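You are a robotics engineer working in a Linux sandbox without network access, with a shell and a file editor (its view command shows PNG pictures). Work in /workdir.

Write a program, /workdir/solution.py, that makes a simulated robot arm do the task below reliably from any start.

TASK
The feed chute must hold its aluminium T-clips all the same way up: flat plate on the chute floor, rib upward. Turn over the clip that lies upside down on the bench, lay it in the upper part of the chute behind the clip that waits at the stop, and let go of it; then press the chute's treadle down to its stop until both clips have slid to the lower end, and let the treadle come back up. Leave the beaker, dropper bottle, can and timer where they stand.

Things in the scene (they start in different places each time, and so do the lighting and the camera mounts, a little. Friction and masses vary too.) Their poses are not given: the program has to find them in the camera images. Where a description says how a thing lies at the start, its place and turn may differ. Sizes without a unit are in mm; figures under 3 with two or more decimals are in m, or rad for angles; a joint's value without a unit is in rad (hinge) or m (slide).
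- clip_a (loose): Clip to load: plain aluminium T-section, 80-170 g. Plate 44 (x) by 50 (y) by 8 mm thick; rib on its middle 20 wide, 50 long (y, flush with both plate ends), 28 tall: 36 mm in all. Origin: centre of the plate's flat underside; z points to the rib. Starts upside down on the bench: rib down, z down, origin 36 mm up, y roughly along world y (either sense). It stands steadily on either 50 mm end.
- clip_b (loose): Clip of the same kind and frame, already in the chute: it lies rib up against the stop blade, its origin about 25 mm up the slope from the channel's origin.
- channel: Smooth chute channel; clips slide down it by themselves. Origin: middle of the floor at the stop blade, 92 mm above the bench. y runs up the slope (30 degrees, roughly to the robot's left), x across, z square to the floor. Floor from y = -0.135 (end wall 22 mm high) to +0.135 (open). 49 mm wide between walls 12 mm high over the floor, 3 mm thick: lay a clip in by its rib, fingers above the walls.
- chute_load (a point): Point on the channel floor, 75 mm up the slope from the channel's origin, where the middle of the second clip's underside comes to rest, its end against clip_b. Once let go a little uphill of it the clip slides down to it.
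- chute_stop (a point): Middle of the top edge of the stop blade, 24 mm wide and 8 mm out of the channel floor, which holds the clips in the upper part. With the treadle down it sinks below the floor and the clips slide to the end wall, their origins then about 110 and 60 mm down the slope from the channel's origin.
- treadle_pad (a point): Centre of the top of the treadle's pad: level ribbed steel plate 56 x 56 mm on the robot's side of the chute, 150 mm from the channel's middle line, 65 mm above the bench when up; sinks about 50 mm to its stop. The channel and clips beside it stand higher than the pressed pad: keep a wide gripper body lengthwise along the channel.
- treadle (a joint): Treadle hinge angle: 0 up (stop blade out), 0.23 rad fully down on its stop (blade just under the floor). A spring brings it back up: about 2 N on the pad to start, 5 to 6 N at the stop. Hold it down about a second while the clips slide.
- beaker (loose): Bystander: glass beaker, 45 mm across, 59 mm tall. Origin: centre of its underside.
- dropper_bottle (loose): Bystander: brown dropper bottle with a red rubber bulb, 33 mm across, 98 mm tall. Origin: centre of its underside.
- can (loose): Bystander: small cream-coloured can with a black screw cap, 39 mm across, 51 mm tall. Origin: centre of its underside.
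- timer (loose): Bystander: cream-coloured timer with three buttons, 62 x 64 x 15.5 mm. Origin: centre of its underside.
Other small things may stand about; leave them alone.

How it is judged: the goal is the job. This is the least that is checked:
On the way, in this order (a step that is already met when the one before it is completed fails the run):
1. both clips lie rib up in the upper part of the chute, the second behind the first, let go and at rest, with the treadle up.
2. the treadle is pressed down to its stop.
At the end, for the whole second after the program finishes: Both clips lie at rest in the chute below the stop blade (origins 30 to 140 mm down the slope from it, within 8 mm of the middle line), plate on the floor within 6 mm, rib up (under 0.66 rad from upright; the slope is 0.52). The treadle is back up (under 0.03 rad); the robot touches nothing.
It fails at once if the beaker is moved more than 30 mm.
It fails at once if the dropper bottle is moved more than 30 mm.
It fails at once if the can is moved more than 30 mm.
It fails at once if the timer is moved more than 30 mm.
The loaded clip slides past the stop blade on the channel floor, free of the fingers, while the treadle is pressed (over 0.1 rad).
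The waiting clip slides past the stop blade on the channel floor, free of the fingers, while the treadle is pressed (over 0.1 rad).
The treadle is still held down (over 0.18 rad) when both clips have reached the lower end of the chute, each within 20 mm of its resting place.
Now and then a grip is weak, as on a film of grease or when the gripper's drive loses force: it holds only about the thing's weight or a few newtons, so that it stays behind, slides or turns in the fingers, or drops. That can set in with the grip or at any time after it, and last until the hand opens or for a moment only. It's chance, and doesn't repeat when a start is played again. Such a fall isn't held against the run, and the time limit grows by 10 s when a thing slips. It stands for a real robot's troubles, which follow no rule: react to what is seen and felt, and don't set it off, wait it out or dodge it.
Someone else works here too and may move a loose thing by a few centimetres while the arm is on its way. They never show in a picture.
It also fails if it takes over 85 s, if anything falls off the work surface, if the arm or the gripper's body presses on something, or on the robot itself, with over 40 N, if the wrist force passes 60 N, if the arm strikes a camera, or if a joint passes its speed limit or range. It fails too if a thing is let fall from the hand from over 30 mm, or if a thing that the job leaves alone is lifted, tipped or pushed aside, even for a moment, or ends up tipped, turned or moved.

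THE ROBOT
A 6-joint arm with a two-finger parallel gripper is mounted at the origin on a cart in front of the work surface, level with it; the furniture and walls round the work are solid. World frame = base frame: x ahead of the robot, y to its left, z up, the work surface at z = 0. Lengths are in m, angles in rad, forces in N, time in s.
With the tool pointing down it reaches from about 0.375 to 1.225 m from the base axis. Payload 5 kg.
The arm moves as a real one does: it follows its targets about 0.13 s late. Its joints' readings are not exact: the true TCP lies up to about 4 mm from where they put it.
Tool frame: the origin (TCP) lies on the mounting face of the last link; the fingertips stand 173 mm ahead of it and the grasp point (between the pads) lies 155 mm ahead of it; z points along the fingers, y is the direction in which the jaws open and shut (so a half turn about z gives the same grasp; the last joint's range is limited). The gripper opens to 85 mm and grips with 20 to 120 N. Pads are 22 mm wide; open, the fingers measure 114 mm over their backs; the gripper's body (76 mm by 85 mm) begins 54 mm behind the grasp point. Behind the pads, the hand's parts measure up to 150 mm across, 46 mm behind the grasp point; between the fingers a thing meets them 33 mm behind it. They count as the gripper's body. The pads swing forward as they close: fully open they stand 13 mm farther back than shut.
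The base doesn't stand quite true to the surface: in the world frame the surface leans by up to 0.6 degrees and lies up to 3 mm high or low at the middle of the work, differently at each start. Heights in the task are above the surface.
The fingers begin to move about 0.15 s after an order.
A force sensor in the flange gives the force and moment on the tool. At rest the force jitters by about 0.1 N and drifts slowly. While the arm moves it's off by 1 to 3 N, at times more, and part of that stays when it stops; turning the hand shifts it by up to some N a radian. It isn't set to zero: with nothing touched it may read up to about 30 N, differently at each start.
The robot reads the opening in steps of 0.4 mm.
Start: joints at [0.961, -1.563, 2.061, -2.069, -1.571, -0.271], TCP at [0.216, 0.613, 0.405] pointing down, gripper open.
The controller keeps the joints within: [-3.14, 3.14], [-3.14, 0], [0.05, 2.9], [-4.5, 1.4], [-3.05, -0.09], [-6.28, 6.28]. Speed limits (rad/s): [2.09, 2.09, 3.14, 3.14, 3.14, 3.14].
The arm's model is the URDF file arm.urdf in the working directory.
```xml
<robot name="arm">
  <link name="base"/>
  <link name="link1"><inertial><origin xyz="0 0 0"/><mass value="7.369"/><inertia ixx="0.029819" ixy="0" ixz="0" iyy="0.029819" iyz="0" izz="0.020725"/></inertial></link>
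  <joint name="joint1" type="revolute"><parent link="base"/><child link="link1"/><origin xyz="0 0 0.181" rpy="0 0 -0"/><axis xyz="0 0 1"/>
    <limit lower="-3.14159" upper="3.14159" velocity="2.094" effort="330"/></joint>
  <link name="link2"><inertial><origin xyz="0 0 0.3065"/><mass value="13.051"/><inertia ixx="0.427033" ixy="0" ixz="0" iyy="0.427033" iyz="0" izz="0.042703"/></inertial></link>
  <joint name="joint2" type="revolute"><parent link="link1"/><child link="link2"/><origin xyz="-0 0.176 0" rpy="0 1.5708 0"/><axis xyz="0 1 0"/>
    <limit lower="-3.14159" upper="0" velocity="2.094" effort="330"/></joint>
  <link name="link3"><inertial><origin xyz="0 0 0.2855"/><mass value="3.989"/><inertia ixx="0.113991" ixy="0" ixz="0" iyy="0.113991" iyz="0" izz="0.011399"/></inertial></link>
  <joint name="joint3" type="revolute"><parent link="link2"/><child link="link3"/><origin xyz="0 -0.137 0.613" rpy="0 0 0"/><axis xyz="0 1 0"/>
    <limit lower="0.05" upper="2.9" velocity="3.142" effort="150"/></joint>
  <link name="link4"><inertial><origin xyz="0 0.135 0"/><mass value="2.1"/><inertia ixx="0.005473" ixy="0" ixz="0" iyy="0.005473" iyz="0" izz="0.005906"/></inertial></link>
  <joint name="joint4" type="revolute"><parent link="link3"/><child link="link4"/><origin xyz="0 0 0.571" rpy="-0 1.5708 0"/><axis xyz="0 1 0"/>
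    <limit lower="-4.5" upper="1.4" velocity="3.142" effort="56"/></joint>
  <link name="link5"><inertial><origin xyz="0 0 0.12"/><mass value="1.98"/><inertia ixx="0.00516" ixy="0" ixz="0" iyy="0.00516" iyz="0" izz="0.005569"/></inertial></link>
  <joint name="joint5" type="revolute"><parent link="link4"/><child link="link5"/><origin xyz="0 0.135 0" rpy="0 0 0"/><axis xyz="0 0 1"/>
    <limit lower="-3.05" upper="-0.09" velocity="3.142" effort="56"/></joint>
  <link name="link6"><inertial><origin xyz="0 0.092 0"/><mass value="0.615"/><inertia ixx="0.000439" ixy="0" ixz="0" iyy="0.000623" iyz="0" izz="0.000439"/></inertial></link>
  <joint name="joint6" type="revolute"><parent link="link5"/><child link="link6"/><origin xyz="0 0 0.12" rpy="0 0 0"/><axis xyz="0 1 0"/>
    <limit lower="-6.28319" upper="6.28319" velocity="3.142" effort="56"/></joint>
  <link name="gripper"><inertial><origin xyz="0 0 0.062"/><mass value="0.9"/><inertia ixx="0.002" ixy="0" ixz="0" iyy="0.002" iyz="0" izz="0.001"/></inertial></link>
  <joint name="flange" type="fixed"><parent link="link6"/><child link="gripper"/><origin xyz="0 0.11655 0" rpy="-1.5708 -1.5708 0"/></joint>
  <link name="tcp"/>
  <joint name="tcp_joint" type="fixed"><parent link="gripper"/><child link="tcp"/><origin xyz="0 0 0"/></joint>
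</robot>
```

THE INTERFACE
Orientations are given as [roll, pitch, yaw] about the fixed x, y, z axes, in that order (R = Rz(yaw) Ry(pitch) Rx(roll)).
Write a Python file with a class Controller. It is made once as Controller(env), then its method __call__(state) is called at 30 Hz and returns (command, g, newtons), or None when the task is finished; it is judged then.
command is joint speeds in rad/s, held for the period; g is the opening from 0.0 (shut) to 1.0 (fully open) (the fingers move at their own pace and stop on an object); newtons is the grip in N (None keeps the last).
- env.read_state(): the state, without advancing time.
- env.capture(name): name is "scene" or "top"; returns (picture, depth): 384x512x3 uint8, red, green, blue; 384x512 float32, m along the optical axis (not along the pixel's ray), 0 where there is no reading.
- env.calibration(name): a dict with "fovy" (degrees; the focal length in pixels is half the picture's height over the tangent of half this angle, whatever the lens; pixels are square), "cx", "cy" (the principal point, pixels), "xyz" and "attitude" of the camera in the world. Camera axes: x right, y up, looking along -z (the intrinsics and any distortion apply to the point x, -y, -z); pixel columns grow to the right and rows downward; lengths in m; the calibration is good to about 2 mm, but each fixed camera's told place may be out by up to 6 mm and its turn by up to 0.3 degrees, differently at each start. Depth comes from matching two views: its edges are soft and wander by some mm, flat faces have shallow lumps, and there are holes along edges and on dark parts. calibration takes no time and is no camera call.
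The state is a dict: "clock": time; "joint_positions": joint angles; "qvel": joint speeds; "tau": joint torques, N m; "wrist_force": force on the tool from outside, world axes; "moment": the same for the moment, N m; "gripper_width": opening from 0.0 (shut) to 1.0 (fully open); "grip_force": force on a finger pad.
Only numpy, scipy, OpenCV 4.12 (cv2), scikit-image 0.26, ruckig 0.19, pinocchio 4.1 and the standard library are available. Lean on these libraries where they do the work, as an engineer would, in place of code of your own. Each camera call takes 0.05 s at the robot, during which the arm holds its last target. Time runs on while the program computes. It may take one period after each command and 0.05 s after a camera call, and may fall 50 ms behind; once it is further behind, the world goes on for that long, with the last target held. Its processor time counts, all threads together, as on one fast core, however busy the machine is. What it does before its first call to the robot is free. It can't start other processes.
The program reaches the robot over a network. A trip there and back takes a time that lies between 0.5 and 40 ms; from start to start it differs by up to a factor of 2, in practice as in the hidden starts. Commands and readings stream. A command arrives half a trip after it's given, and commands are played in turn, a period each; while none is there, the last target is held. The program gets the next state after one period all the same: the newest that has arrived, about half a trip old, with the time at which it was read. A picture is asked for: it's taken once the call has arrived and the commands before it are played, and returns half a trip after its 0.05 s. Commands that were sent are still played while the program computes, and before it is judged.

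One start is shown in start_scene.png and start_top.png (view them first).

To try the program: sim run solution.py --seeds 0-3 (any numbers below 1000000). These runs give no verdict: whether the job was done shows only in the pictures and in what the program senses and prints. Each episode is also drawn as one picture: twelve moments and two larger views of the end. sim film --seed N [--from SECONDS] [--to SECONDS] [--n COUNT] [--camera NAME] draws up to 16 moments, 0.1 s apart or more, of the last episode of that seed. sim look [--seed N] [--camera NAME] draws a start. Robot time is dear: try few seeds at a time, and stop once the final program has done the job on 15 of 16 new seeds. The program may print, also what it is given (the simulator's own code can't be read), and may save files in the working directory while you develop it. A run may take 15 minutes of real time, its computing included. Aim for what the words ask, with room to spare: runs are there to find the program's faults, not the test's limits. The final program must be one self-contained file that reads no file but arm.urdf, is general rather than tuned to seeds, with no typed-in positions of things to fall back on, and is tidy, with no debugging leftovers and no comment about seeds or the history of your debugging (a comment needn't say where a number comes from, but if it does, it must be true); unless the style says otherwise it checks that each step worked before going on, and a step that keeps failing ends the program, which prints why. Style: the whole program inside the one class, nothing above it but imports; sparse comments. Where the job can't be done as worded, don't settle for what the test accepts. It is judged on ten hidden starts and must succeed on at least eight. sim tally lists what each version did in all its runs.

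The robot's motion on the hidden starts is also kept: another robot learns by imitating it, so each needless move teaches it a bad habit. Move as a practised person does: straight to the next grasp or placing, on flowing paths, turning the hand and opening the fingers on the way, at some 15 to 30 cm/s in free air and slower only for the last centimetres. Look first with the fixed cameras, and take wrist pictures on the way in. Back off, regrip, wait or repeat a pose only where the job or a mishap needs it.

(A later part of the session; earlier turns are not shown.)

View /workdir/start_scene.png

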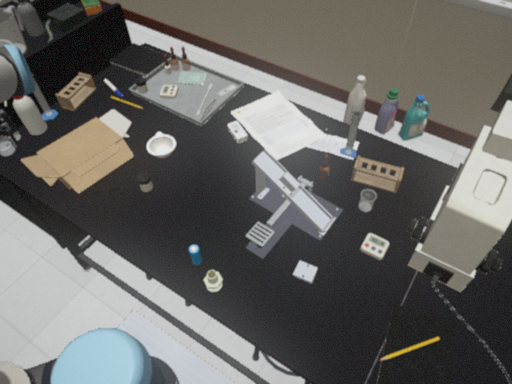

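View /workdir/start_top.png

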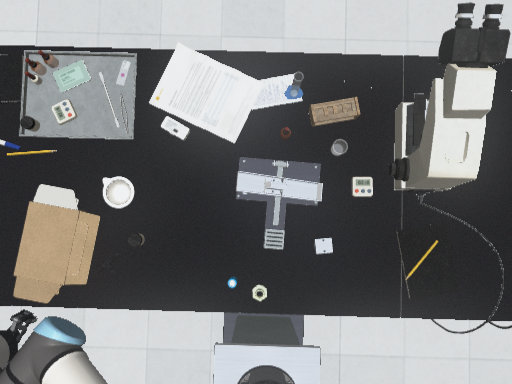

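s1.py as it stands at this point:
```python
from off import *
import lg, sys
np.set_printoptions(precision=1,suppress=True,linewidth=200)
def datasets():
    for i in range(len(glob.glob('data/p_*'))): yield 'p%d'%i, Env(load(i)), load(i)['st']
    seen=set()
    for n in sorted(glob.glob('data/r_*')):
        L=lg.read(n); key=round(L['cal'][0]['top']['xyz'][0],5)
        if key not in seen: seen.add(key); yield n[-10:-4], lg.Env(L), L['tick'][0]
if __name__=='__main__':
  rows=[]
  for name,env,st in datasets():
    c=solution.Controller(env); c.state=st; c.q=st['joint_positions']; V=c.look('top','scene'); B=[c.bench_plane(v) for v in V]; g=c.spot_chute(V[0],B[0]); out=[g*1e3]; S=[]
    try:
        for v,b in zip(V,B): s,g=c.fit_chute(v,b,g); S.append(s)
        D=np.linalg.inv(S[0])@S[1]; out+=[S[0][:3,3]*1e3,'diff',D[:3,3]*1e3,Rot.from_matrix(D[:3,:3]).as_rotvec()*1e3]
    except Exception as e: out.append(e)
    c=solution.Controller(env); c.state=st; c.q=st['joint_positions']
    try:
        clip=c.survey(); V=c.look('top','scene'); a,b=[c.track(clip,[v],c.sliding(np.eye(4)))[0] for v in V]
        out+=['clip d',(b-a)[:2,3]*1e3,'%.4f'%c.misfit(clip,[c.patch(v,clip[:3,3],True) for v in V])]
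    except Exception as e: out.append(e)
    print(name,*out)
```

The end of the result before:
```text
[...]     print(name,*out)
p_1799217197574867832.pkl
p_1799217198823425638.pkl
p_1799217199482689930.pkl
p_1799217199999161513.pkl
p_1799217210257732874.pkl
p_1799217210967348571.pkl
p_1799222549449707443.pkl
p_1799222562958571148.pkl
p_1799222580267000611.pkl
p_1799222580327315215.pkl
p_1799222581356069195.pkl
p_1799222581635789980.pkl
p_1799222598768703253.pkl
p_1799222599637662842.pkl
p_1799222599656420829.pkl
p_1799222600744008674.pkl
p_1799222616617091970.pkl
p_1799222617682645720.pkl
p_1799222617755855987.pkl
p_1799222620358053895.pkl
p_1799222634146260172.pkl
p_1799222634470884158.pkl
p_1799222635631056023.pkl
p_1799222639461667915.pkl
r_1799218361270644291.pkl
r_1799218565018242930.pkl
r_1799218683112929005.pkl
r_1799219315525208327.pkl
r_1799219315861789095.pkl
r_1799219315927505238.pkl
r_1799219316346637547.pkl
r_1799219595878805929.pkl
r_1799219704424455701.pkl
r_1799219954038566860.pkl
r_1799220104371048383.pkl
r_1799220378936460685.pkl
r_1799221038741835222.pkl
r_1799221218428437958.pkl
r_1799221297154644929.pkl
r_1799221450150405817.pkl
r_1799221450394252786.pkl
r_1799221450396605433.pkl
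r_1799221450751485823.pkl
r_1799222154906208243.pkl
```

```bash
cd /workdir && sed -n 520,1030p solution.py
```

View /workdir/pics/z.png

```bash
cd /workdir && OMP_NUM_THREADS=1 python3 s1.py; cat s2.py off.py
```

```text
        hands[:, :3, :3] = Rotation.from_rotvec(points[:, 3:]).as_matrix() @ self.hand[:3, :3]
        hands[:, :3, 3] = points[:, :3]
        return hands

    def timed(self, spline, creep=0.0, braking=4.0):
        """Hand frames a period apart, slowing towards the end and creeping over the last stretch."""
        u = np.linspace(0, 1, 400)
        steps = np.diff(spline(u), axis=0)
        travel = np.linalg.norm(steps[:, :3], axis=1)
        spin = np.abs(steps[:, 3:] @ self.hand[:3, 2])
        tilt = np.linalg.norm(np.cross(steps[:, 3:], self.hand[:3, 2]), axis=1)
        left = np.cumsum((travel + 0.1 * (tilt + spin))[::-1])[::-1]
        speed = self.CREEP + braking * np.maximum(left - creep, 0) if creep else 0.06 + 2.2 * left
        heading = steps[:, :3] / (travel[:, None] + 1e-9)
        bend = ndimage.gaussian_filter1d(np.linalg.norm(np.gradient(heading, axis=0), axis=1) * travel, 8)
        takes = np.sqrt((travel / np.minimum(speed, self.SPEED)) ** 2 + (tilt / self.TILT_RATE) ** 2
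                        + (spin / self.SPIN_RATE) ** 2 + bend / 1.2)
        clock = np.r_[0, np.cumsum(takes + 1e-6)]
        limits = ruckig.InputParameter(1)
        limits.target_position = [clock[-1]]
        limits.max_velocity, limits.max_acceleration, limits.max_jerk = [1], [4], [25]
        profile = ruckig.Trajectory(1)
        ruckig.Ruckig(1).calculate(limits, profile)
        times = np.minimum(np.arange(1, profile.duration / self.DT + 1) * self.DT, profile.duration)
        return self.hands(spline(np.interp([profile.at_time(t)[0][0] for t in times], clock, u)))

    # Seeing the scene

    def camera(self, name):
        told = self.env.calibration(name)
        focal = 192 / np.tan(np.radians(told["fovy"]) / 2)
        v, u = np.mgrid[:384, :512]
        rays = np.dstack([(u - told["cx"]) / focal, (v - told["cy"]) / focal, np.ones(u.shape)])
        pose = self.frame(told["xyz"], told["attitude"]) @ np.diag([1., -1, -1, 1])
        return SimpleNamespace(name=name, pose=pose, focal=focal, rays=rays.astype(np.float32),
                               centre=np.array([told["cx"], told["cy"]]))

    def look(self, *names):
        views = []
        for name in names:
            picture, depth = self.env.capture(name)
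            self.state = self.env.read_state()
            grey = cv2.cvtColor(picture, cv2.COLOR_RGB2GRAY).astype(np.float32)
            view = SimpleNamespace(cam=self.cameras[name], grey=grey, depth=depth, state=self.state)
            view.seen = ~self.hidden(view, 0.008)
            view.ranged = view.seen & (depth > 0)
            views.append(view)
        return views

    @staticmethod
    def project(cam, points):
        local = (points - cam.pose[:3, 3]) @ cam.pose[:3, :3]
        return cam.centre + cam.focal * local[..., :2] / local[..., 2:]

    @staticmethod
    def cloud(view):
        return cv2.transform(view.cam.rays * view.depth[..., None], view.cam.pose[:3])

    def grey_at(self, view, point):
        u, v = self.project(view.cam, point).astype(int)
        return np.median(view.grey[v - 3:v + 4, u - 3:u + 4])

    def silhouette(self, cam, parts, margin):
        mask = np.zeros((384, 512), np.uint8)
        for T, mid, half, radius in parts:
            corners = self.apply(T, mid + self.SIGNS * half)
            nearest = ((corners - cam.pose[:3, 3]) @ cam.pose[:3, 2]).min()
            if nearest > 0.1:
                hull = cv2.convexHull(np.round(16 * self.project(cam, corners)).astype(np.int32))
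                cv2.fillConvexPoly(mask, hull, 1, shift=4)
                thickness = max(1, round(2 * (radius + margin) * cam.focal / nearest))
                cv2.polylines(mask, [hull], True, 1, thickness, shift=4)
        return mask > 0

    def hidden(self, view, margin, shift=0):
        q = view.state["joint_positions"]
        hand = self.hand_parts(self.shifted(self.forward(q), shift), view.state["gripper_width"] * self.STROKE)
        return self.silhouette(view.cam, hand + self.arm_parts(q), margin)

    def survey(self):
        """Ties both cameras to the chute, finds the clip and maps everything else."""
        views = self.look("top", "scene")
        benches = [self.bench_plane(view) for view in views]
        guess = self.spot_chute(views[0], benches[0])
        sites = []
        for view, bench in zip(views, benches):
            site, guess = self.fit_chute(view, bench, guess)
            view.cam.pose = np.linalg.inv(site) @ view.cam.pose
            sites.append(site)
        self.site[:3, :3] = Rotation.from_matrix([site[:3, :3] for site in sites]).mean([4, 1]).as_matrix()
        self.site[:3, 3] = np.mean([site[:3, 3] for site in sites], 0)
        self.hand = self.forward(self.q)
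        for view in views:
            cam = view.cam
            cam.white = self.grey_at(view, self.apply(self.channel, np.array([0, -0.06, 0])))
            cam.dark = np.median(view.grey[np.abs(self.cloud(view)[..., 2]) < 0.008])
            cam.empty = np.full_like(view.grey, cam.dark)
            cam.empty_depth = (-cam.pose[2, 3] / (cam.rays @ cam.pose[2, :3])).astype(np.float32)
        clip = self.search(views, ["rib down"])
        if clip is None:
            raise self.Stuck("no upside-down clip is in sight")
        for view in views:
            cam = view.cam
            cam.white = (cam.white + self.grey_at(view, clip[:3, 3])) / 2
            other = ~self.silhouette(cam, self.clip_parts(clip), 0.012) & ~self.hidden(view, 0.02)
            cam.empty[other], cam.empty_depth[other] = view.grey[other], view.depth[other]
            marked = np.abs(cv2.blur(cam.empty, (3, 3)) - cam.dark) > 0.12 * cam.white
            cam.bare = cv2.dilate(marked.astype(np.uint8), np.ones((27, 27))) == 0
            steady = cv2.morphologyEx(view.depth, cv2.MORPH_GRADIENT, np.ones((2, 2))) < 0.03
            self.add_obstacles(self.cloud(view)[other & steady & (view.depth > 0)])
        return clip

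    def bench_plane(self, view):
        points = self.cloud(view)[::2, ::2]
        points = points[(view.depth[::2, ::2] > 0) & (np.abs(points[..., 2]) < 0.025)]
        reach = np.hypot(points[:, 0], points[:, 1])
        points = points[(reach > 0.375) & (reach < 0.9) & (np.abs(points[:, 1]) < points[:, 0])]
        for _ in range(4):
            A = np.c_[points[:, :2], np.ones(len(points))]
            c = np.linalg.lstsq(A, points[:, 2], rcond=None)[0]
            miss = points[:, 2] - A @ c
            points = points[np.abs(miss) < 2 * miss.std()]
        return self.frame([0, 0, c[2]], [c[1], -c[0], 0])

    def spot_chute(self, view, bench):
        """Rough x, y and yaw of the long bright ramp that rises at the channel's slope."""
        points = self.apply(np.linalg.inv(bench), self.cloud(view))
        raised = (view.depth == 0) | ((points[..., 2] > 0.025) & (points[..., 2] < 0.2))
        bright = view.grey > 1.8 * np.median(view.grey[np.abs(points[..., 2]) < 0.01])
        mask = cv2.morphologyEx((raised & bright).astype(np.uint8), cv2.MORPH_CLOSE, np.ones((3, 3)))
        count, labels = cv2.connectedComponents(cv2.morphologyEx(mask, cv2.MORPH_OPEN, np.ones((11, 11))))
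        best, found = 3.0, None
        for label in range(1, count):
            blob = points[(labels == label) & (view.depth > 0)]
            if len(blob) < 500:
                continue
            spread, axes = np.linalg.eigh(np.cov(blob.T))
            up, middle = axes[:, 2] * np.sign(axes[2, 2]), blob.mean(0)
            misfit = (abs(up[2] - np.sin(self.SLOPE)) / 0.1 + abs(np.sqrt(12 * spread[2]) - 0.27) / 0.05
                      + abs(middle[2] - 0.1) / 0.03)
            if misfit < best:
                best, found = misfit, np.array([*middle[:2], np.arctan2(-up[0], up[1])])
        if found is None:
            raise self.Stuck("the chute is not in sight")
        return found

    def fit_chute(self, view, bench, guess):
        """Matches the outer edges of the pad and of the walls' tops to the picture."""
        along = np.linspace(-0.022, 0.022, 16)[:, None]
        edges = [(self.PAD + 0.028 * out + along * out[[1, 0, 2]], out)
                 for out in np.array([[1., 0, 0], [-1, 0, 0], [0, 1, 0], [0, -1, 0]])]
        along = np.r_[np.linspace(-0.125, -0.02, 25), np.linspace(0.06, 0.125, 15)][:, None]
        for side in (-1, 1) if view.cam.name == "top" else (-1,):
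            wall = [side * 0.0275, 0, 0.012] + along * [0, 1, 0]
            edges.append((self.apply(self.channel, wall), np.array([side, 0., 0])))
        points = np.vstack([line for line, _ in edges])
        outward = np.vstack([np.tile(out, (len(line), 1)) for line, out in edges])
        tangent = np.vstack([np.tile(line[-1] - line[0], (len(line), 1)) for line, _ in edges])

        def placed(x):
            return bench @ self.frame([x[0], x[1], 0], [0, 0, x[2]])

        def pixels(x, shift=0):
            return self.project(view.cam, self.apply(placed(x), points + shift))

        for reach in (7, 3, 1.5):
            uv = pixels(guess)
            normal = (pixels(guess, 0.01 * tangent) - uv)[:, ::-1] * [1, -1]
            normal *= np.sign(np.sum(normal * (pixels(guess, 0.001 * outward) - uv), 1))[:, None]
            normal /= np.linalg.norm(normal, axis=1)[:, None]
            steps = np.arange(-reach - 0.75, reach + 0.8, 0.125)
            scan = (uv[:, None] + steps[:, None] * normal[:, None]).astype(np.float32)
            profile = cv2.remap(view.grey, scan[..., 0], scan[..., 1], cv2.INTER_CUBIC)
            fall = profile[:, :-12] - profile[:, 12:]
            seen = uv + steps[6 + fall.argmax(1), None] * normal
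            fit = least_squares(lambda x: np.sum((pixels(x) - seen) * normal, 1), guess,
                                loss="cauchy", f_scale=reach / 5, x_scale=[1, 1, 10], xtol=1e-5)
            guess = fit.x
        if np.mean(np.abs(fit.fun) < 1) < 0.7:
            raise self.Stuck(f"the chute's outline doesn't match the {view.cam.name} picture")
        return placed(guess), guess

    def add_obstacles(self, points):
        points = points[(points[:, 2] > 0.014) & (np.abs(points[:, :2]).max(1) < 0.8)].astype(float)
        channel = (self.channel, np.array([0, 0, 0.02]), np.array([0.0275, 0.138, 0.025]), 0)
        points = points[self.distances(channel, points) > 0.012]
        cells = np.round(points / 0.012).astype(int) @ [1, 1 << 10, 1 << 20]
        _, first, count = np.unique(cells, return_index=True, return_counts=True)
        points = points[first[count > 2]]
        # Depth rounds off the tops of thin and glassy things, so they are taken to be taller.
        taller = points[(points[:, 2] > 0.035) & (points[:, 2] < 0.08)] * [1, 1, 1.35]
        self.obstacles = np.vstack([self.obstacles, points, taller])

    def note_newcomers(self, view, clip):
        """Adds to the map any loose thing that has been moved since the survey."""
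        skip = self.hidden(view, 0.03) | self.silhouette(view.cam, self.clip_parts(clip), 0.02)
        points = self.cloud(view)[self.bumps(view) & ~skip & (view.depth > 0)]
        self.add_obstacles(points[points[:, 2] < 0.11])

    @staticmethod
    def bumps(view):
        mask = ((view.cam.empty_depth - view.depth > 0.016) & view.ranged).astype(np.uint8)
        mask = cv2.morphologyEx(mask, cv2.MORPH_CLOSE, np.ones((3, 3)))
        return cv2.morphologyEx(mask, cv2.MORPH_OPEN, np.ones((5, 5))) > 0

    def height_seen(self, view, base, middle, half):
        """Height over the base frame at which the camera sees a small level patch."""
        patch = self.apply(base, middle + np.mgrid[-1:1:7j, -1:1:7j, 0:1].reshape(3, -1).T * [*half, 0])
        u, v = np.round(self.project(view.cam, patch)).astype(int).T
        points = self.cloud(view)[v, u][view.ranged[v, u]]
        return np.median(self.apply(np.linalg.inv(base), points)[:, 2]) if len(points) > 5 else np.nan

    def ribs_at(self, places):
        """Whether ribs stand at these places in the channel, and at neither of the other two."""
        view, = self.look("top")
        heights = {y: self.height_seen(view, self.channel, [0, y, 0.036], [0.003, 0.012])
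                   for y in self.LOADED + self.FED}
        return all(0.015 < height < 0.05 if y in places else not height > 0.015 for y, height in heights.items())

    def treadle_up(self):
        view, = self.look("top")
        lever = ([self.PAD[0] / 3, 0, 0.055], [0.012, 0.003])
        before = SimpleNamespace(cam=view.cam, depth=view.cam.empty_depth, ranged=view.cam.empty_depth > 0)
        return not self.height_seen(view, np.eye(4), *lever) < self.height_seen(before, np.eye(4), *lever) - 0.012

    # Seeing the clip

    def search(self, views, rests):
        """Tries the clip's resting poses on every clip-sized bump in the top picture."""
        points = self.cloud(views[0])
        labels, _ = ndimage.label(self.bumps(views[0]))
        guesses = {rest: [] for rest in rests}
        for label, window in enumerate(ndimage.find_objects(labels), 1):
            blob = points[window][(labels[window] == label) & views[0].ranged[window]]
            if not 50 < len(blob) < 550 or np.abs(blob[:, :2].mean(0)).max() > 0.75:
                continue
            patches = [self.patch(view, blob.mean(0), True) for view in views]
            for base, rest in itertools.product((np.eye(4), self.channel), rests):
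                local = self.apply(np.linalg.inv(base), blob)
                middle, height = local.mean(0), np.percentile(local[:, 2], 80)
                if base is self.channel and np.any(np.abs(middle[:2]) > [0.04, 0.15]):
                    continue
                for yaw in np.arange(6 if rest.startswith("rib") else 12) * np.pi / 6:
                    clip = self.resting(rest, middle[:2], yaw)
                    if abs(self.apply(clip, self.CLIP_CORNERS)[:, 2].max() - height - 0.005) < 0.022:
                        guesses[rest].append((self.misfit(base @ clip, patches), base @ clip, patches, base))

        def fitted(clip, patches, freedoms, blurs):
            clip = self.refine(clip, patches, freedoms, blurs)
            misfit = self.misfit(clip, patches)
            errors, covers = self.mismatch(clip, patches, 0.7)
            without = self.mismatch(self.shifted(clip, [0.3, 0, 0]), patches, 0.7)[0]
            explains = np.sum(without ** 2 - errors ** 2) > max(misfit, 0.005) * (covers.sum() + 1)
            return SimpleNamespace(misfit=misfit if explains else np.inf, clip=clip, patches=patches)

        fits = []
        for tried in filter(None, guesses.values()):
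            found = []
            for _, clip, patches, base in sorted(tried, key=lambda guess: guess[0])[:2]:
                found.append(fitted(clip, patches, self.sliding(base), (2.5, 2.5, 1.5, 1.5, 0.7, 0.7)))
                # The plate is nearly square, so a quarter turn may fit better still.
                clip = self.twisted(found[-1].clip, np.r_[0, 0, 0, np.pi / 2 * base[:3, 2]])
                found.append(fitted(clip, patches, self.sliding(base), (1.5, 1.5, 0.7, 0.7)))
                if min(fit.misfit for fit in found) < self.CLOSE_FIT:
                    break
            fits.append(min(found, key=lambda fit: fit.misfit))
        fits.sort(key=lambda fit: fit.misfit)
        if not fits:
            return None
        best = fits[0]
        if best.misfit < self.CLOSE_FIT and all(fit.misfit > 1.6 * best.misfit for fit in fits[1:]):
            return best.clip
        if len(rests) > 1:
            # The clip may lean on something, but a plain rest is the likelier.
            leaning = [fitted(fit.clip, fit.patches, np.eye(6), (2, 2, 1.5, 1.5, 1, 1, 0.7, 0.7)) for fit in fits[:3]]
            best = min(leaning + [best], key=lambda fit: fit.misfit * (1 if fit is fits[0] else 1.4))
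        return best.clip if best.misfit < self.FAIR_FIT and self.in_sight(best.clip, views[0]) > 0.8 else None

    def in_sight(self, clip, view):
        return view.seen[self.silhouette(view.cam, self.clip_parts(clip), 0)].mean()

    def sight_held(self, clip, hold, views):
        """Finds the gripped clip on the bench, and learns from its lying midway between the jaws."""
        hand = self.sensed()
        jaws = hand[:3, 1]
        clip = self.twisted(clip, np.r_[np.zeros(5), np.arcsin(np.cross((clip @ hold)[:3, 1], jaws)[2])])
        ahead = np.cross(self.UP, jaws) * np.sign(np.cross(self.UP, jaws) @ hand[:3, 2])
        ahead *= 1.3 * np.sqrt(ahead @ self.site_doubt @ ahead)
        miss = 0
        for _ in range(2):
            for view in views:
                view.seen = ~(self.hidden(view, 0.001, -miss * jaws) | self.hidden(view, 0.001, ahead - miss * jaws))
            clip, misfit = self.track(clip, views[:1], np.eye(6)[:2])
            miss = jaws @ (hand[:3, 3] - self.apply(clip, self.CLIP_CENTRE))
        if misfit == np.inf:
            return None
        if misfit < self.FAIR_FIT:
            self.align([jaws], [miss], 0.0006 if misfit < self.CLOSE_FIT else 0.003)
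        if misfit > 1.5 * self.CLOSE_FIT:
            raise self.Mishap("the clip sits askew in the fingers")
        return clip

    def align(self, rows, misses, noise):
        """Kalman update of the site's place, so that cameras and joint readings agree."""
        rows = np.array(rows)
        weight = np.linalg.inv(rows @ self.site_doubt @ rows.T + noise ** 2 * np.eye(len(rows)))
        if misses @ weight @ misses > 14:
            return np.zeros(3)
        gain = self.site_doubt @ rows.T @ weight
        self.site_doubt += 0.0004 ** 2 * np.eye(3) - gain @ rows @ self.site_doubt
        self.move_site(gain @ misses)
        return gain @ misses

    def move_site(self, shift):
        self.site = self.site @ self.frame(shift)
        self.hand = self.shifted(self.hand, np.negative(shift))

    def track(self, clip, views, freedoms):
        patches = [self.patch(view, self.apply(clip, self.CLIP_CENTRE), False) for view in views]
        clip = self.refine(clip, patches, freedoms, (2, 2, 1, 0.7))
        return clip, self.misfit(clip, patches)

    def patch(self, view, point, with_depth, size=44):
        cam = view.cam
        u, v = np.clip(np.round(self.project(cam, point)).astype(int) - size // 2, 0, [512 - size, 384 - size])
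        window = np.s_[v:v + size, u:u + size]
        ground = cam.empty_depth[window]
        steady = cv2.morphologyEx(ground, cv2.MORPH_GRADIENT, np.ones((3, 3))) < 0.04
        return SimpleNamespace(cam=cam, corner=np.array([u, v]), grey=view.grey[window], empty=cam.empty[window],
                               seen=view.seen[window], rays=cam.rays[window], ground=ground, with_depth=with_depth,
                               relief=ground - view.depth[window], ranged=view.ranged[window] & steady & (ground > 0))

    def render(self, clip, patch):
        """Share of each pixel covered by the clip's x, y and z faces, and how far each looks up."""
        zoom, size = 6, len(patch.grey)
        eye = (patch.cam.pose[:3, 3] - clip[:3, 3]) @ clip[:3, :3]
        uv = self.project(patch.cam, self.apply(clip, self.CLIP_CORNERS)) - patch.corner
        uv = np.round(16 * ((uv + 0.5) * zoom - 0.5)).astype(np.int32).reshape(2, 8, 2)
        canvas = np.zeros((size * zoom, size * zoom, 3), np.uint8)
        for box in (0, 1) if eye[2] > 0.008 else (1, 0):
            for axis, colour in enumerate(((255, 0, 0), (0, 255, 0), (0, 0, 255))):
                offset = eye[axis] - self.CLIP_MID[box, axis]
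                if abs(offset) > self.CLIP_HALF[box, axis]:
                    cv2.fillConvexPoly(canvas, uv[box, self.FACES[axis, int(offset > 0)]], colour, shift=4)
        cover = cv2.resize(canvas, (size, size), interpolation=cv2.INTER_AREA).astype(np.float32) / 255
        return cover, np.sign(eye) * clip[2, :3]

    def relief(self, clip, patch):
        """How much nearer the clip would make each pixel's depth reading."""
        eye = (patch.cam.pose[:3, 3] - clip[:3, 3]) @ clip[:3, :3]
        rays = np.moveaxis(patch.rays @ (patch.cam.pose[:3, :3].T @ clip[:3, :3]), 2, 0) + 1e-9
        relief = np.zeros(patch.ground.shape)
        for mid, half in zip(self.CLIP_MID, self.CLIP_HALF):
            a, b = ((mid + side * half - eye)[:, None, None] / rays for side in (-1, 1))
            enter, leave = np.minimum(a, b).max(0), np.maximum(a, b).min(0)
            relief = np.maximum(relief, (patch.ground - enter) * np.clip(0.5 + (leave - enter) / 0.004, 0, 1))
        return cv2.GaussianBlur(relief, (0, 0), 1.7)

    def mismatch(self, clip, patches, blur):
        """Error pictures of the clip drawn over the empty scene, and the cover of each."""
        errors, covers = [], []
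        for patch in patches:
            cover, upward = self.render(clip, patch)
            cover = cv2.GaussianBlur(cover, (0, 0), 0.6)
            total = cover @ np.ones(3, np.float32)
            light = (patch.grey - (1 - total) * patch.empty) * patch.seen
            A = (cover * patch.seen[..., None]).reshape(-1, 3)
            usual = patch.cam.white * (0.52 + 0.49 * np.clip(upward / 0.87, 0, 1) ** 1.5)
            shade = np.linalg.solve(A.T @ A + 5 * np.eye(3), A.T @ light.ravel() + 5 * usual)
            shade = usual + np.clip(shade - usual, -0.22 * patch.cam.white, 0.22 * patch.cam.white)
            miss = light - (A @ shade).reshape(light.shape)
            errors.append(cv2.GaussianBlur(miss, (0, 0), blur) / patch.cam.white)
            covers.append(total * patch.seen)
            if patch.with_depth:
                miss = np.clip(patch.relief - self.relief(clip, patch), -0.035, 0.035) * patch.ranged
                errors.append(cv2.GaussianBlur(miss, (0, 0), max(blur, 1)) / 0.1)
                covers.append(total * patch.seen)
        return np.array(errors), np.array(covers)

    def misfit(self, clip, patches):
        """Mean square error on and around the clip; infinite if too little of it is in sight."""
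        errors, covers = self.mismatch(clip, patches, 0.7)
        near = np.array([cv2.dilate(cover, np.ones((9, 9))) for cover in covers]) > 0.2
        return np.sum(errors[near] ** 2) / covers.sum() if covers[0].sum() > 55 else np.inf

    def refine(self, clip, patches, freedoms, blurs):
        """Gauss-Newton over the given twists (rows: shift, turn about the clip's centre)."""
        steps = freedoms * np.repeat([0.001, 0.035], 3)
        for blur in blurs:
            miss = self.mismatch(clip, patches, blur)[0].ravel()
            J = np.array([self.mismatch(self.twisted(clip, step), patches, blur)[0].ravel() - miss for step in steps])
            weighted = J / np.sqrt(1 + (miss / 0.15) ** 2)
            change = -np.linalg.solve(weighted @ J.T + 1e-3 * np.eye(len(steps)), weighted @ miss)
            clip = self.twisted(clip, np.clip(change, -6, 6) @ steps)
        return clip

    def twisted(self, clip, twist):
        T = np.eye(4)
        T[:3, :3] = pin.exp3(twist[3:])
        centre = self.apply(clip, self.CLIP_CENTRE)
        T[:3, 3] = centre + twist[:3] - T[:3, :3] @ centre
        return T @ clip

    # Geometry

    @staticmethod
    def frame(xyz=(0, 0, 0), rpy=(0, 0, 0)):
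        T = np.eye(4)
        T[:3, :3] = pin.rpy.rpyToMatrix(*map(float, rpy))
        T[:3, 3] = xyz
        return T

    @staticmethod
    def apply(T, points):
        return points @ T[:3, :3].T + T[:3, 3]

    @staticmethod
    def shifted(T, shift):
        T = T.copy()
        T[:3, 3] += shift
        return T

    @staticmethod
    def turn(a, b):
        return pin.log3(b[:3, :3] @ a[:3, :3].T)

    @staticmethod
    def sliding(base):
        """The twists that keep a thing flat on the base frame's floor."""
        return np.kron(np.eye(2), base[:3, :3].T)[[0, 1, 5]]

    def resting(self, rest, xy, yaw):
        T = self.frame(rpy=np.add(self.RESTS[rest], [0, 0, yaw]))
        T[:2, 3] = xy - T[:2, :3] @ self.CLIP_CENTRE
        T[2, 3] = -self.lowest(self.clip_parts(T))
        return T

    def on_bench(self, clip):
        return abs(self.lowest(self.clip_parts(clip))) < 1e-5

    def seated(self, clip):
        local = np.linalg.inv(self.channel) @ clip
        return local[2, 2] > 0.98 and np.all(np.abs(local[:3, 3] - [0, self.LOADED[1], 0]) < [0.005, 0.01, 0.005])

    def forward(self, q):
        pin.framesForwardKinematics(self.model, self.data, q)
        return np.linalg.inv(self.site) @ self.data.oMf[self.tcp].homogeneous @ self.frame([0, 0, self.GRASP_POINT])

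    def inverse(self, hand):
        goal = pin.SE3(self.site @ hand @ self.frame([0, 0, -self.GRASP_POINT]))
        here, there = (self.site @ self.hand)[:2, 3], (self.site @ hand)[:2, 3]
        swing = np.arctan2(there[1], there[0]) - np.arctan2(here[1], here[0])
        q = self.q + [swing, 0, 0, 0, 0, swing]
        for _ in range(40):
            pin.framesForwardKinematics(self.model, self.data, q)
            error = pin.log6(self.data.oMf[self.tcp].actInv(goal)).vector
            if np.abs(error).max() < 1e-6:
                inside = (q > self.model.lowerPositionLimit + 0.1) & (q < self.model.upperPositionLimit - 0.1)
                return q if inside.all() else None
            J = pin.computeFrameJacobian(self.model, self.data, q, self.tcp, pin.LOCAL)
            change = np.linalg.solve(J.T @ J + 1e-6 * np.eye(6), J.T @ error)
            q = q + change / max(1, np.abs(change).max() / 0.4)
        return None

    def hand_parts(self, hand, width):
        """Rounded boxes (frame, middle, half size, radius) that cover the hand."""
        w = width / 2
        tip = self.FINGERTIP - 0.013 * (width / self.STROKE) ** 2
        parts = [((0, 0, -0.100), (0.012, 0.017, 0.020), 0.026), ((0, 0, -0.205), (0, 0, 0.070), 0.047)]
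        for side in (-1, 1):
            parts += [((0, side * (w + 0.007), tip - 0.021), (0.011, 0.007, 0.021), 0),
                      ((0, side * (w + 0.013), tip - 0.048), (0.012, 0.008, 0.006), 0.008),
                      ((0, side * (0.032 + 0.25 * w), -0.062), (0.010, 0.022, 0.010), 0.010)]
        return [(hand, np.array(mid), np.array(half), radius) for mid, half, radius in parts]

    def arm_parts(self, q):
        pin.forwardKinematics(self.model, self.data, q)
        base = np.linalg.inv(self.site)
        links = [(2, (0, 0, 0.306), (0, 0, 0.306), 0.070), (3, (0, 0.06, 0), (0, 0.08, 0), 0.065),
                 (4, (0, 0.06, 0), (0, 0.075, 0), 0.055), (5, (0, 0, 0.055), (0, 0, 0.065), 0.052),
                 (6, (0, 0.02, 0), (0, 0.035, 0), 0.052)]
        links += [(3, (0, 0, z), (0, 0, 0.07), 0.048) for z in (0.07, 0.21, 0.36, 0.50)]
        return [(base @ self.data.oMi[joint].homogeneous, np.array(mid), np.array(half), radius)
                for joint, mid, half, radius in links]

    def clip_parts(self, clip):
        return [(clip, mid, half, 0) for mid, half in zip(self.CLIP_MID, self.CLIP_HALF)]

    def chute_model(self):
        """Points on the channel's floor, its walls and the waiting clip."""
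        mids = [(0, 0, 0), (-0.026, 0, 0.012), (0.026, 0, 0.012), (0, -0.1365, 0.022), (0, self.LOADED[0], 0.022)]
        halves = [(0.024, 0.135, 0), (0, 0.135, 0), (0, 0.135, 0), (0.027, 0, 0), self.CLIP_HALF[1]]
        return self.apply(self.channel, self.box_points(mids, halves))

    @staticmethod
    def box_points(mids, halves):
        grids = [np.meshgrid(*(np.linspace(m - h, m + h, 1 + int(np.ceil(h / 0.005))) for m, h in zip(mid, half)))
                 for mid, half in zip(mids, halves)]
        return np.hstack([np.reshape(grid, (3, -1)) for grid in grids]).T

    @staticmethod
    def distances(part, points):
        T, mid, half, radius = part
        outside = np.maximum(np.abs((points - T[:3, 3]) @ T[:3, :3] - mid) - half, 0)
        return np.sqrt(np.einsum("ij,ij->i", outside, outside)) - radius

    @staticmethod
    def lowest(parts):
        return min(T[2, 3] + T[2, :3] @ mid - np.abs(T[2, :3]) @ half - radius for T, mid, half, radius in parts)
```

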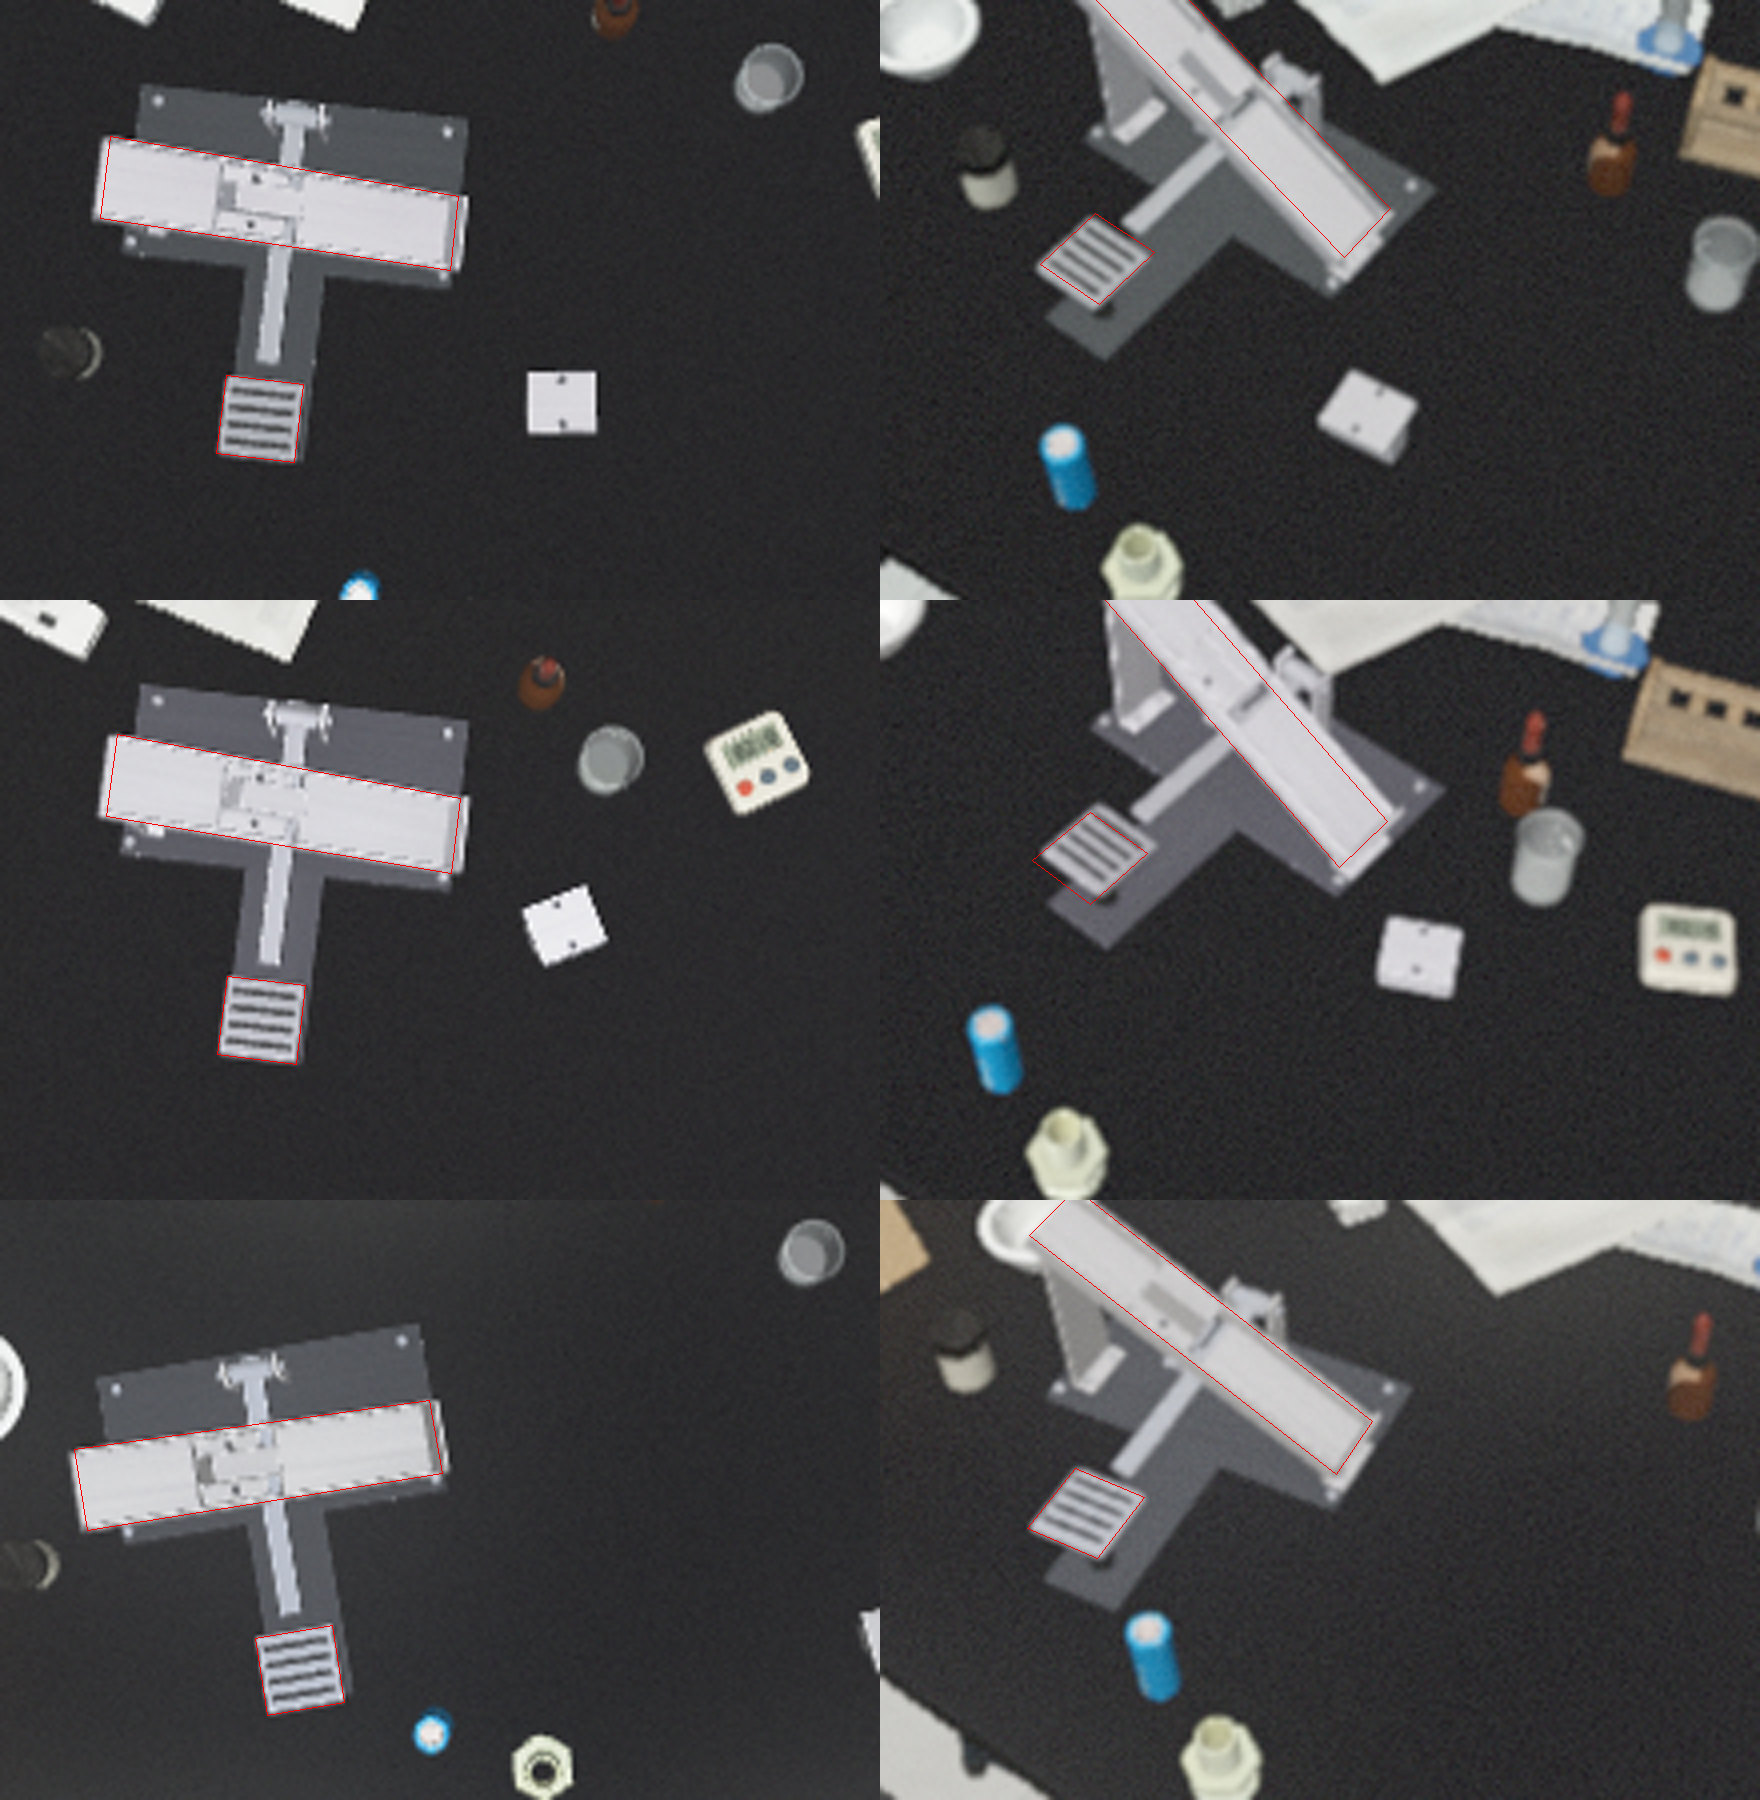

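```text
p0 [ 608.4  102.  -190.8] [608.5 104.4   3.2] diff [-8.7 -3.3  5.2] [4.4 5.1 1.9] clip d [1.6 0.1] 0.0030
p1 [ 626.8  108.2 -169.6] [625.5 114.2  -2.9] diff [-8.7  4.2  0.9] [2.3 1.9 2.6] clip d [1.7 1. ] 0.0027
p2 [581.3  75.2  35.6] [580.1  72.1   4.8] diff [-2.1  6.2 -4.8] [ 1.1 -3.6 10.7] clip d [-0.7  0.5] 0.0034
p3 [574.5  45.4 161.7] [573.   44.5  -4.5] diff [ 5.7 -6.8  1.3] [ 0.8 -1.6  0.8] clip d [ 2.3 -0.6] 0.0037
p4 [ 646.9   46.  -173.1] [647.1  46.9  -0.3] diff [-5.4 -7.  10.4] [-3.3  1.2 11.2] clip d [0.6 0.5] 0.0030
p5 [587.   98.5 -93. ] [585.6  97.7  -2.7] diff [-4.2 -0.   3.6] [-2.2  1.1  7.9] clip d [ 2.3 -0.2] 0.0034
p6 [ 621.9  154.6 -103.7] the chute's outline doesn't match the scene picture the chute's outline doesn't match the scene picture
p7 [ 642.6  117.7 -130.5] [640.  117.1   4.6] diff [-10.1   0.8  -1.2] [2.7 2.8 2. ] no upside-down clip is in sight
p8 [636.4 -11.3 -98.5] [636.1 -14.   -0.8] diff [-4.8 -5.1 -4.1] [-2.5  4.1  5.2] clip d [1.6 0.3] 0.0039
p9 [584.6   2.6 -95.7] [582.9   1.6  -3.4] diff [ 0.1  1.7 -3.4] [4.  6.9 2.3] clip d [1.3 0.1] 0.0027
p10 [661.1  72.   20.9] [660.6  73.7  -1.9] diff [-8.6  0.9 -0.2] [ 0.7 -0.6 -8.2] clip d [3.5 0.5] 0.0061
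p11 [566.9  39.9 161.4] [567.   36.1   1.1] diff [ 4.3  4.2 -1.1] [ 2.4 -2.8 -5.1] clip d [ 1.2 -0. ] 0.0027
p12 [589.3   6.6 122.2] [588.4   8.4   4.5] diff [-7.1 -2.4 -3.2] [-0.9 -0.8  0.4] clip d [ 2. -1.] 0.0041
p13 [595.9 213.2  33.6] [595.1 209.6   2.9] diff [ 2.3 -7.4 -5.1] [-4.8  1.4  2.6] clip d [ 0.  -2.3] 0.0036
p14 [542.5 232.3 146.3] [541.9 234.7   9.1] diff [-10.2  -1.4 -10.4] [ 3.   6.3 -9.9] clip d [ 7. -5.] 0.0188
p15 [620.  114.1  39.9] [619.1 112.3  -4.1] diff [-8.2 -1.9  8. ] [1.  4.5 9.5] clip d [1.5 1.2] 0.0035
p16 [596.5  18.3 -13.8] [595.7  19.   -2.4] diff [ 5.1  2.  -2.7] [3.1 1.1 3.5] clip d [ 1.6 -0.4] 0.0032
p17 [624.9 129.4  33.5] [623.1 129.1   5.2] diff [-3.6  5.8 -2.3] [ 1.8  2.8 -2. ] clip d [ 2.  -1.9] 0.0045
p18 [559.2 272.9  95.9] [557.6 271.7   2.8] diff [-9.8 -2.5 -6. ] [-3.5  2.3  3.7] clip d [ 1.9 -3.2] 0.0067
p19 [559.5 205.7  75.7] [559.4 199.    2.7] diff [-4.9 -3.8  5.1] [1.3 0.6 0.2] clip d [ 1.2 -0.7] 0.0049
p20 [ 555.3  140.5 -216.4] [554.4 138.5  -1.4] diff [-5.6 -2.9  9.1] [0.4 3.3 3.3] clip d [0.9 1.8] 0.0036
p21 [608.1 165.8 -28.6] [606.8 163.4  -0.3] diff [  1.  -13.4  -4.3] [-3.3  4.2 -7.1] clip d [ 2.3 -1.5] 0.0044
p22 [539.6 160.4  31.4] [538.  162.3  -0.6] diff [ 1.7  4.9 -1.7] [ 6.5 -1.3  1.2] clip d [ 0.6 -2.7] 0.0049
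p23 [626.5 149.6  70.8] [626.8 150.8  -1.2] diff [ 6.1  0.  -0.2] [ 2.9 -0.2 -0.3] clip d [2.  0.2] 0.0046
644291 [ 609.1  103.3 -187.6] [608.3 104.4   3.2] diff [-8.6 -3.6  5.3] [ 5.   2.7 -0.6] clip d [2.2 0.3] 0.0040
208327 [581.6  72.1  19.5] [580.   72.2   5.1] diff [-2.1  6.  -5.1] [ 0.6 -5.1  9.9] clip d [-0.5  0.4] 0.0031
789095 [ 625.6  111.6 -171.5] [625.4 114.2  -3. ] diff [-8.6  4.3  1.1] [2.8 1.2 2.5] clip d [1.6 0.9] 0.0038
505238 [587.   95.2 -76.9] [585.7  97.5  -3. ] diff [-4.4  0.   3.9] [-1.6  1.9  8. ] clip d [ 2.2 -0.2] 0.0032
637547 [ 649.1   47.7 -172.5] [647.   46.8  -0.3] diff [-5.3 -7.2 10.6] [-2.3 -0.1 10.6] clip d [0.7 0.7] 0.0041
455701 [579.3 189.  -46.8] [578.2 186.9   6. ] diff [1.5 8.4 2.6] [4.4 0.1 3. ] clip d [ 0.8 -1.9] 0.0054
566860 [ 582.3  240.6 -103.3] [580.8 239.3   3.7] diff [-1.1  2.7 -1.6] [ 2.5  4.1 -5.6] clip d [ 2.2 -1.5] 0.0049
048383 [611.  205.4 123.3] [610.  207.    1.6] diff [ 2.5 -2.3  0.5] [-2.7 -2.9  2.1] clip d [1.  1.4] 0.0030
460685 [571.3 203.7  97. ] [569.3 201.3  -1. ] diff [-8.6  5.6 -0. ] [ 5.5 -0.5  4.4] clip d [ 1.5 -1.9] 0.0039
835222 [ 599.1   55.1 -130.8] [597.7  55.5  -1.6] diff [-1.5 -0.7 10.7] [-1.1 -0.8 -0. ] clip d [2.2 1.1] 0.0030
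644929 [ 643.    40.1 -156.7] [642.4  37.2  -4.9] diff [ 0.9  1.3 -0.8] [-1.1  2.2  4.9] clip d [1.4 0.1] 0.0039
405817 [639.7  -1.9 137.4] [639.5  -1.9   3.2] diff [-0.1 -0.1 -1.3] [ 3.4 -0.6  0.9] clip d [ 1.7 -0.5] 0.0035
252786 [ 501.1  266.2 -145. ] [501.2 265.7   1. ] diff [-2.1 -7.1 -3.1] [-7.   2.3  4.1] clip d [ 1.4 -0.1] 0.0033
605433 [ 586.4   69.1 -178.1] [585.3  72.7  -3.4] diff [-2.7 -4.3 -2.5] [-0.2 -0.8 -4.8] clip d [ 2.7 -0.2] 0.0047
485823 [ 644.1  123.5 -104.5] [642.  124.7   1.9] diff [-10.   -4.2   0.3] [-1.6  4.9 -2.7] clip d [ 2.2 -0.2] 0.0042
208243 [612.3 214.3 147.1] [611.7 211.7  -7.9] diff [ -7.  -15.8   3.5] [-7.   0.9 -3.5] clip d [3.7 1.9] 0.0081
from s1 import *
rows=[]
for i in (6,7,14):
    d=load(i); c=solution.Controller(Env(d)); c.state=d['st']; c.q=d['st']['joint_positions']; V=c.look('top','scene'); B=[c.bench_plane(v) for v in V]; s,g=c.fit_chute(V[0],B[0],c.spot_chute(V[0],B[0])); row=[]
    for v in V:
        try: s2,_=c.fit_chute(v,B[V.index(v)],g)
        except Exception: s2=s
        im=d[v.cam.name][0][0][...,::-1]; u,w=c.project(v.cam,c.apply(s,np.array([-.05,-.12,0]))).astype(int); u-=110; w-=75
        a=cv2.resize(im[w:w+150,u:u+220],None,fx=4,fy=4,interpolation=cv2.INTER_CUBIC)
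        for P in (c.PAD+.028*np.array([[1,1,0],[1,-1,0],[-1,-1,0],[-1,1,0]]),c.apply(c.channel,np.array([[.0275,.135,.012],[.0275,-.135,.012],[-.0275,-.135,.012],[-.0275,.135,.012]]))):
            cv2.polylines(a,[((c.project(v.cam,c.apply(s2,P))-[u,w]+.5)*4).astype(np.int32)],True,(0,0,255))
        row.append(a)
    rows.append(np.hstack(row))
cv2.imwrite('pics/z.png',np.vstack(rows))
d=load(7); c=solution.Controller(Env(d)); c.state=d['st']; c.q=d['st']['joint_positions']
ref=c.refine
def r(a,b,f,bl):
    o=ref(a,b,f,bl); print(a[:2,3]*1e3,'->',o[:2,3]*1e3,np.degrees(np.arctan2(o[0,1],o[1,1])).round(),c.misfit(o,b),[c.misfit(o,[p]) for p in b]); return o
c.refine=r
try: c.survey()
except Exception as e: print(e)
V=c.look('top','scene'); lab,n=solution.ndimage.label(c.bumps(V[0])); P=c.cloud(V[0])
for l in range(1,n+1): k=(lab==l)&V[0].ranged; print(k.sum(),P[k].mean(0)*1e3)
from common import *
import time, solution
class Env:
    def __init__(s,d): s.d=d
    def calibration(s,n): return s.d[n+'_cal']
    def capture(s,n): return s.d[n][0]
    def read_state(s): return s.d['st']
if __name__=='__main__':
  np.set_printoptions(precision=1,suppress=True,linewidth=200)
  rows=[]
  for i in range(6):
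    c=solution.Controller(Env(load(i))); t=time.process_time(); V=c.survey(); print('t',time.process_time()-t)
    D=np.linalg.inv(c.sites[0])@c.sites[1]; print(i,c.site[:3,3]*1e3,'diff',D[:3,3]*1e3,Rot.from_matrix(D[:3,:3]).as_rotvec()*1e3, [round(np.median(x),2) for x in np.split(c.dbg,[16,32,48,64,89])])
    for v in V:
        v.seen=~c.hidden(v,.003); v.cam.empty=np.full_like(v.grey,np.median(v.grey[abs(c.cloud(v)[...,2])<.01]))
        uv=c.project(v.cam,c.apply(c.channel,np.array([0,-.06,0]))).astype(int); v.cam.white=np.median(v.grey[uv[1]-3:uv[1]+4,uv[0]-3:uv[0]+4])
    P=c.cloud(V[0]); m=(V[0].grey>170)&(abs(P[...,2]-.036)<.008)&(P[...,1]<-.16)&(P[...,1]>-.4)&(P[...,0]<.05)&(P[...,0]>-.3)
    xy=np.median(P[m],0); out=[]
    for vs in ([V[0]],[V[1]],V):
        T=c.resting('rib down',xy[:2],0); ps=[c.patch(v,xy) for v in vs]; t=time.process_time()
        T=c.refine(T,ps,np.eye(6)[[0,1,5]],(2.5,2.5,2.5,1.5,1.5,.7,.7,.7,.7)); r=c.mismatch(T,ps,.7)
        print('   ',T[:3,3]*1e3,round(np.degrees(np.arctan2(-T[0,1],T[1,1])),2),round(float(r@r),2),round(time.process_time()-t,3),vs[0].cam.white)
    rows.append(np.hstack([np.vstack([p.grey,128+rr.reshape(44,44)*400]) for p,rr in zip(ps,np.split(r,2))]))
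  cv2.imwrite('pics/fit.png',cv2.resize(np.hstack(rows).clip(0,255).astype(np.uint8),None,fx=3.5,fy=3.5,interpolation=0))
```

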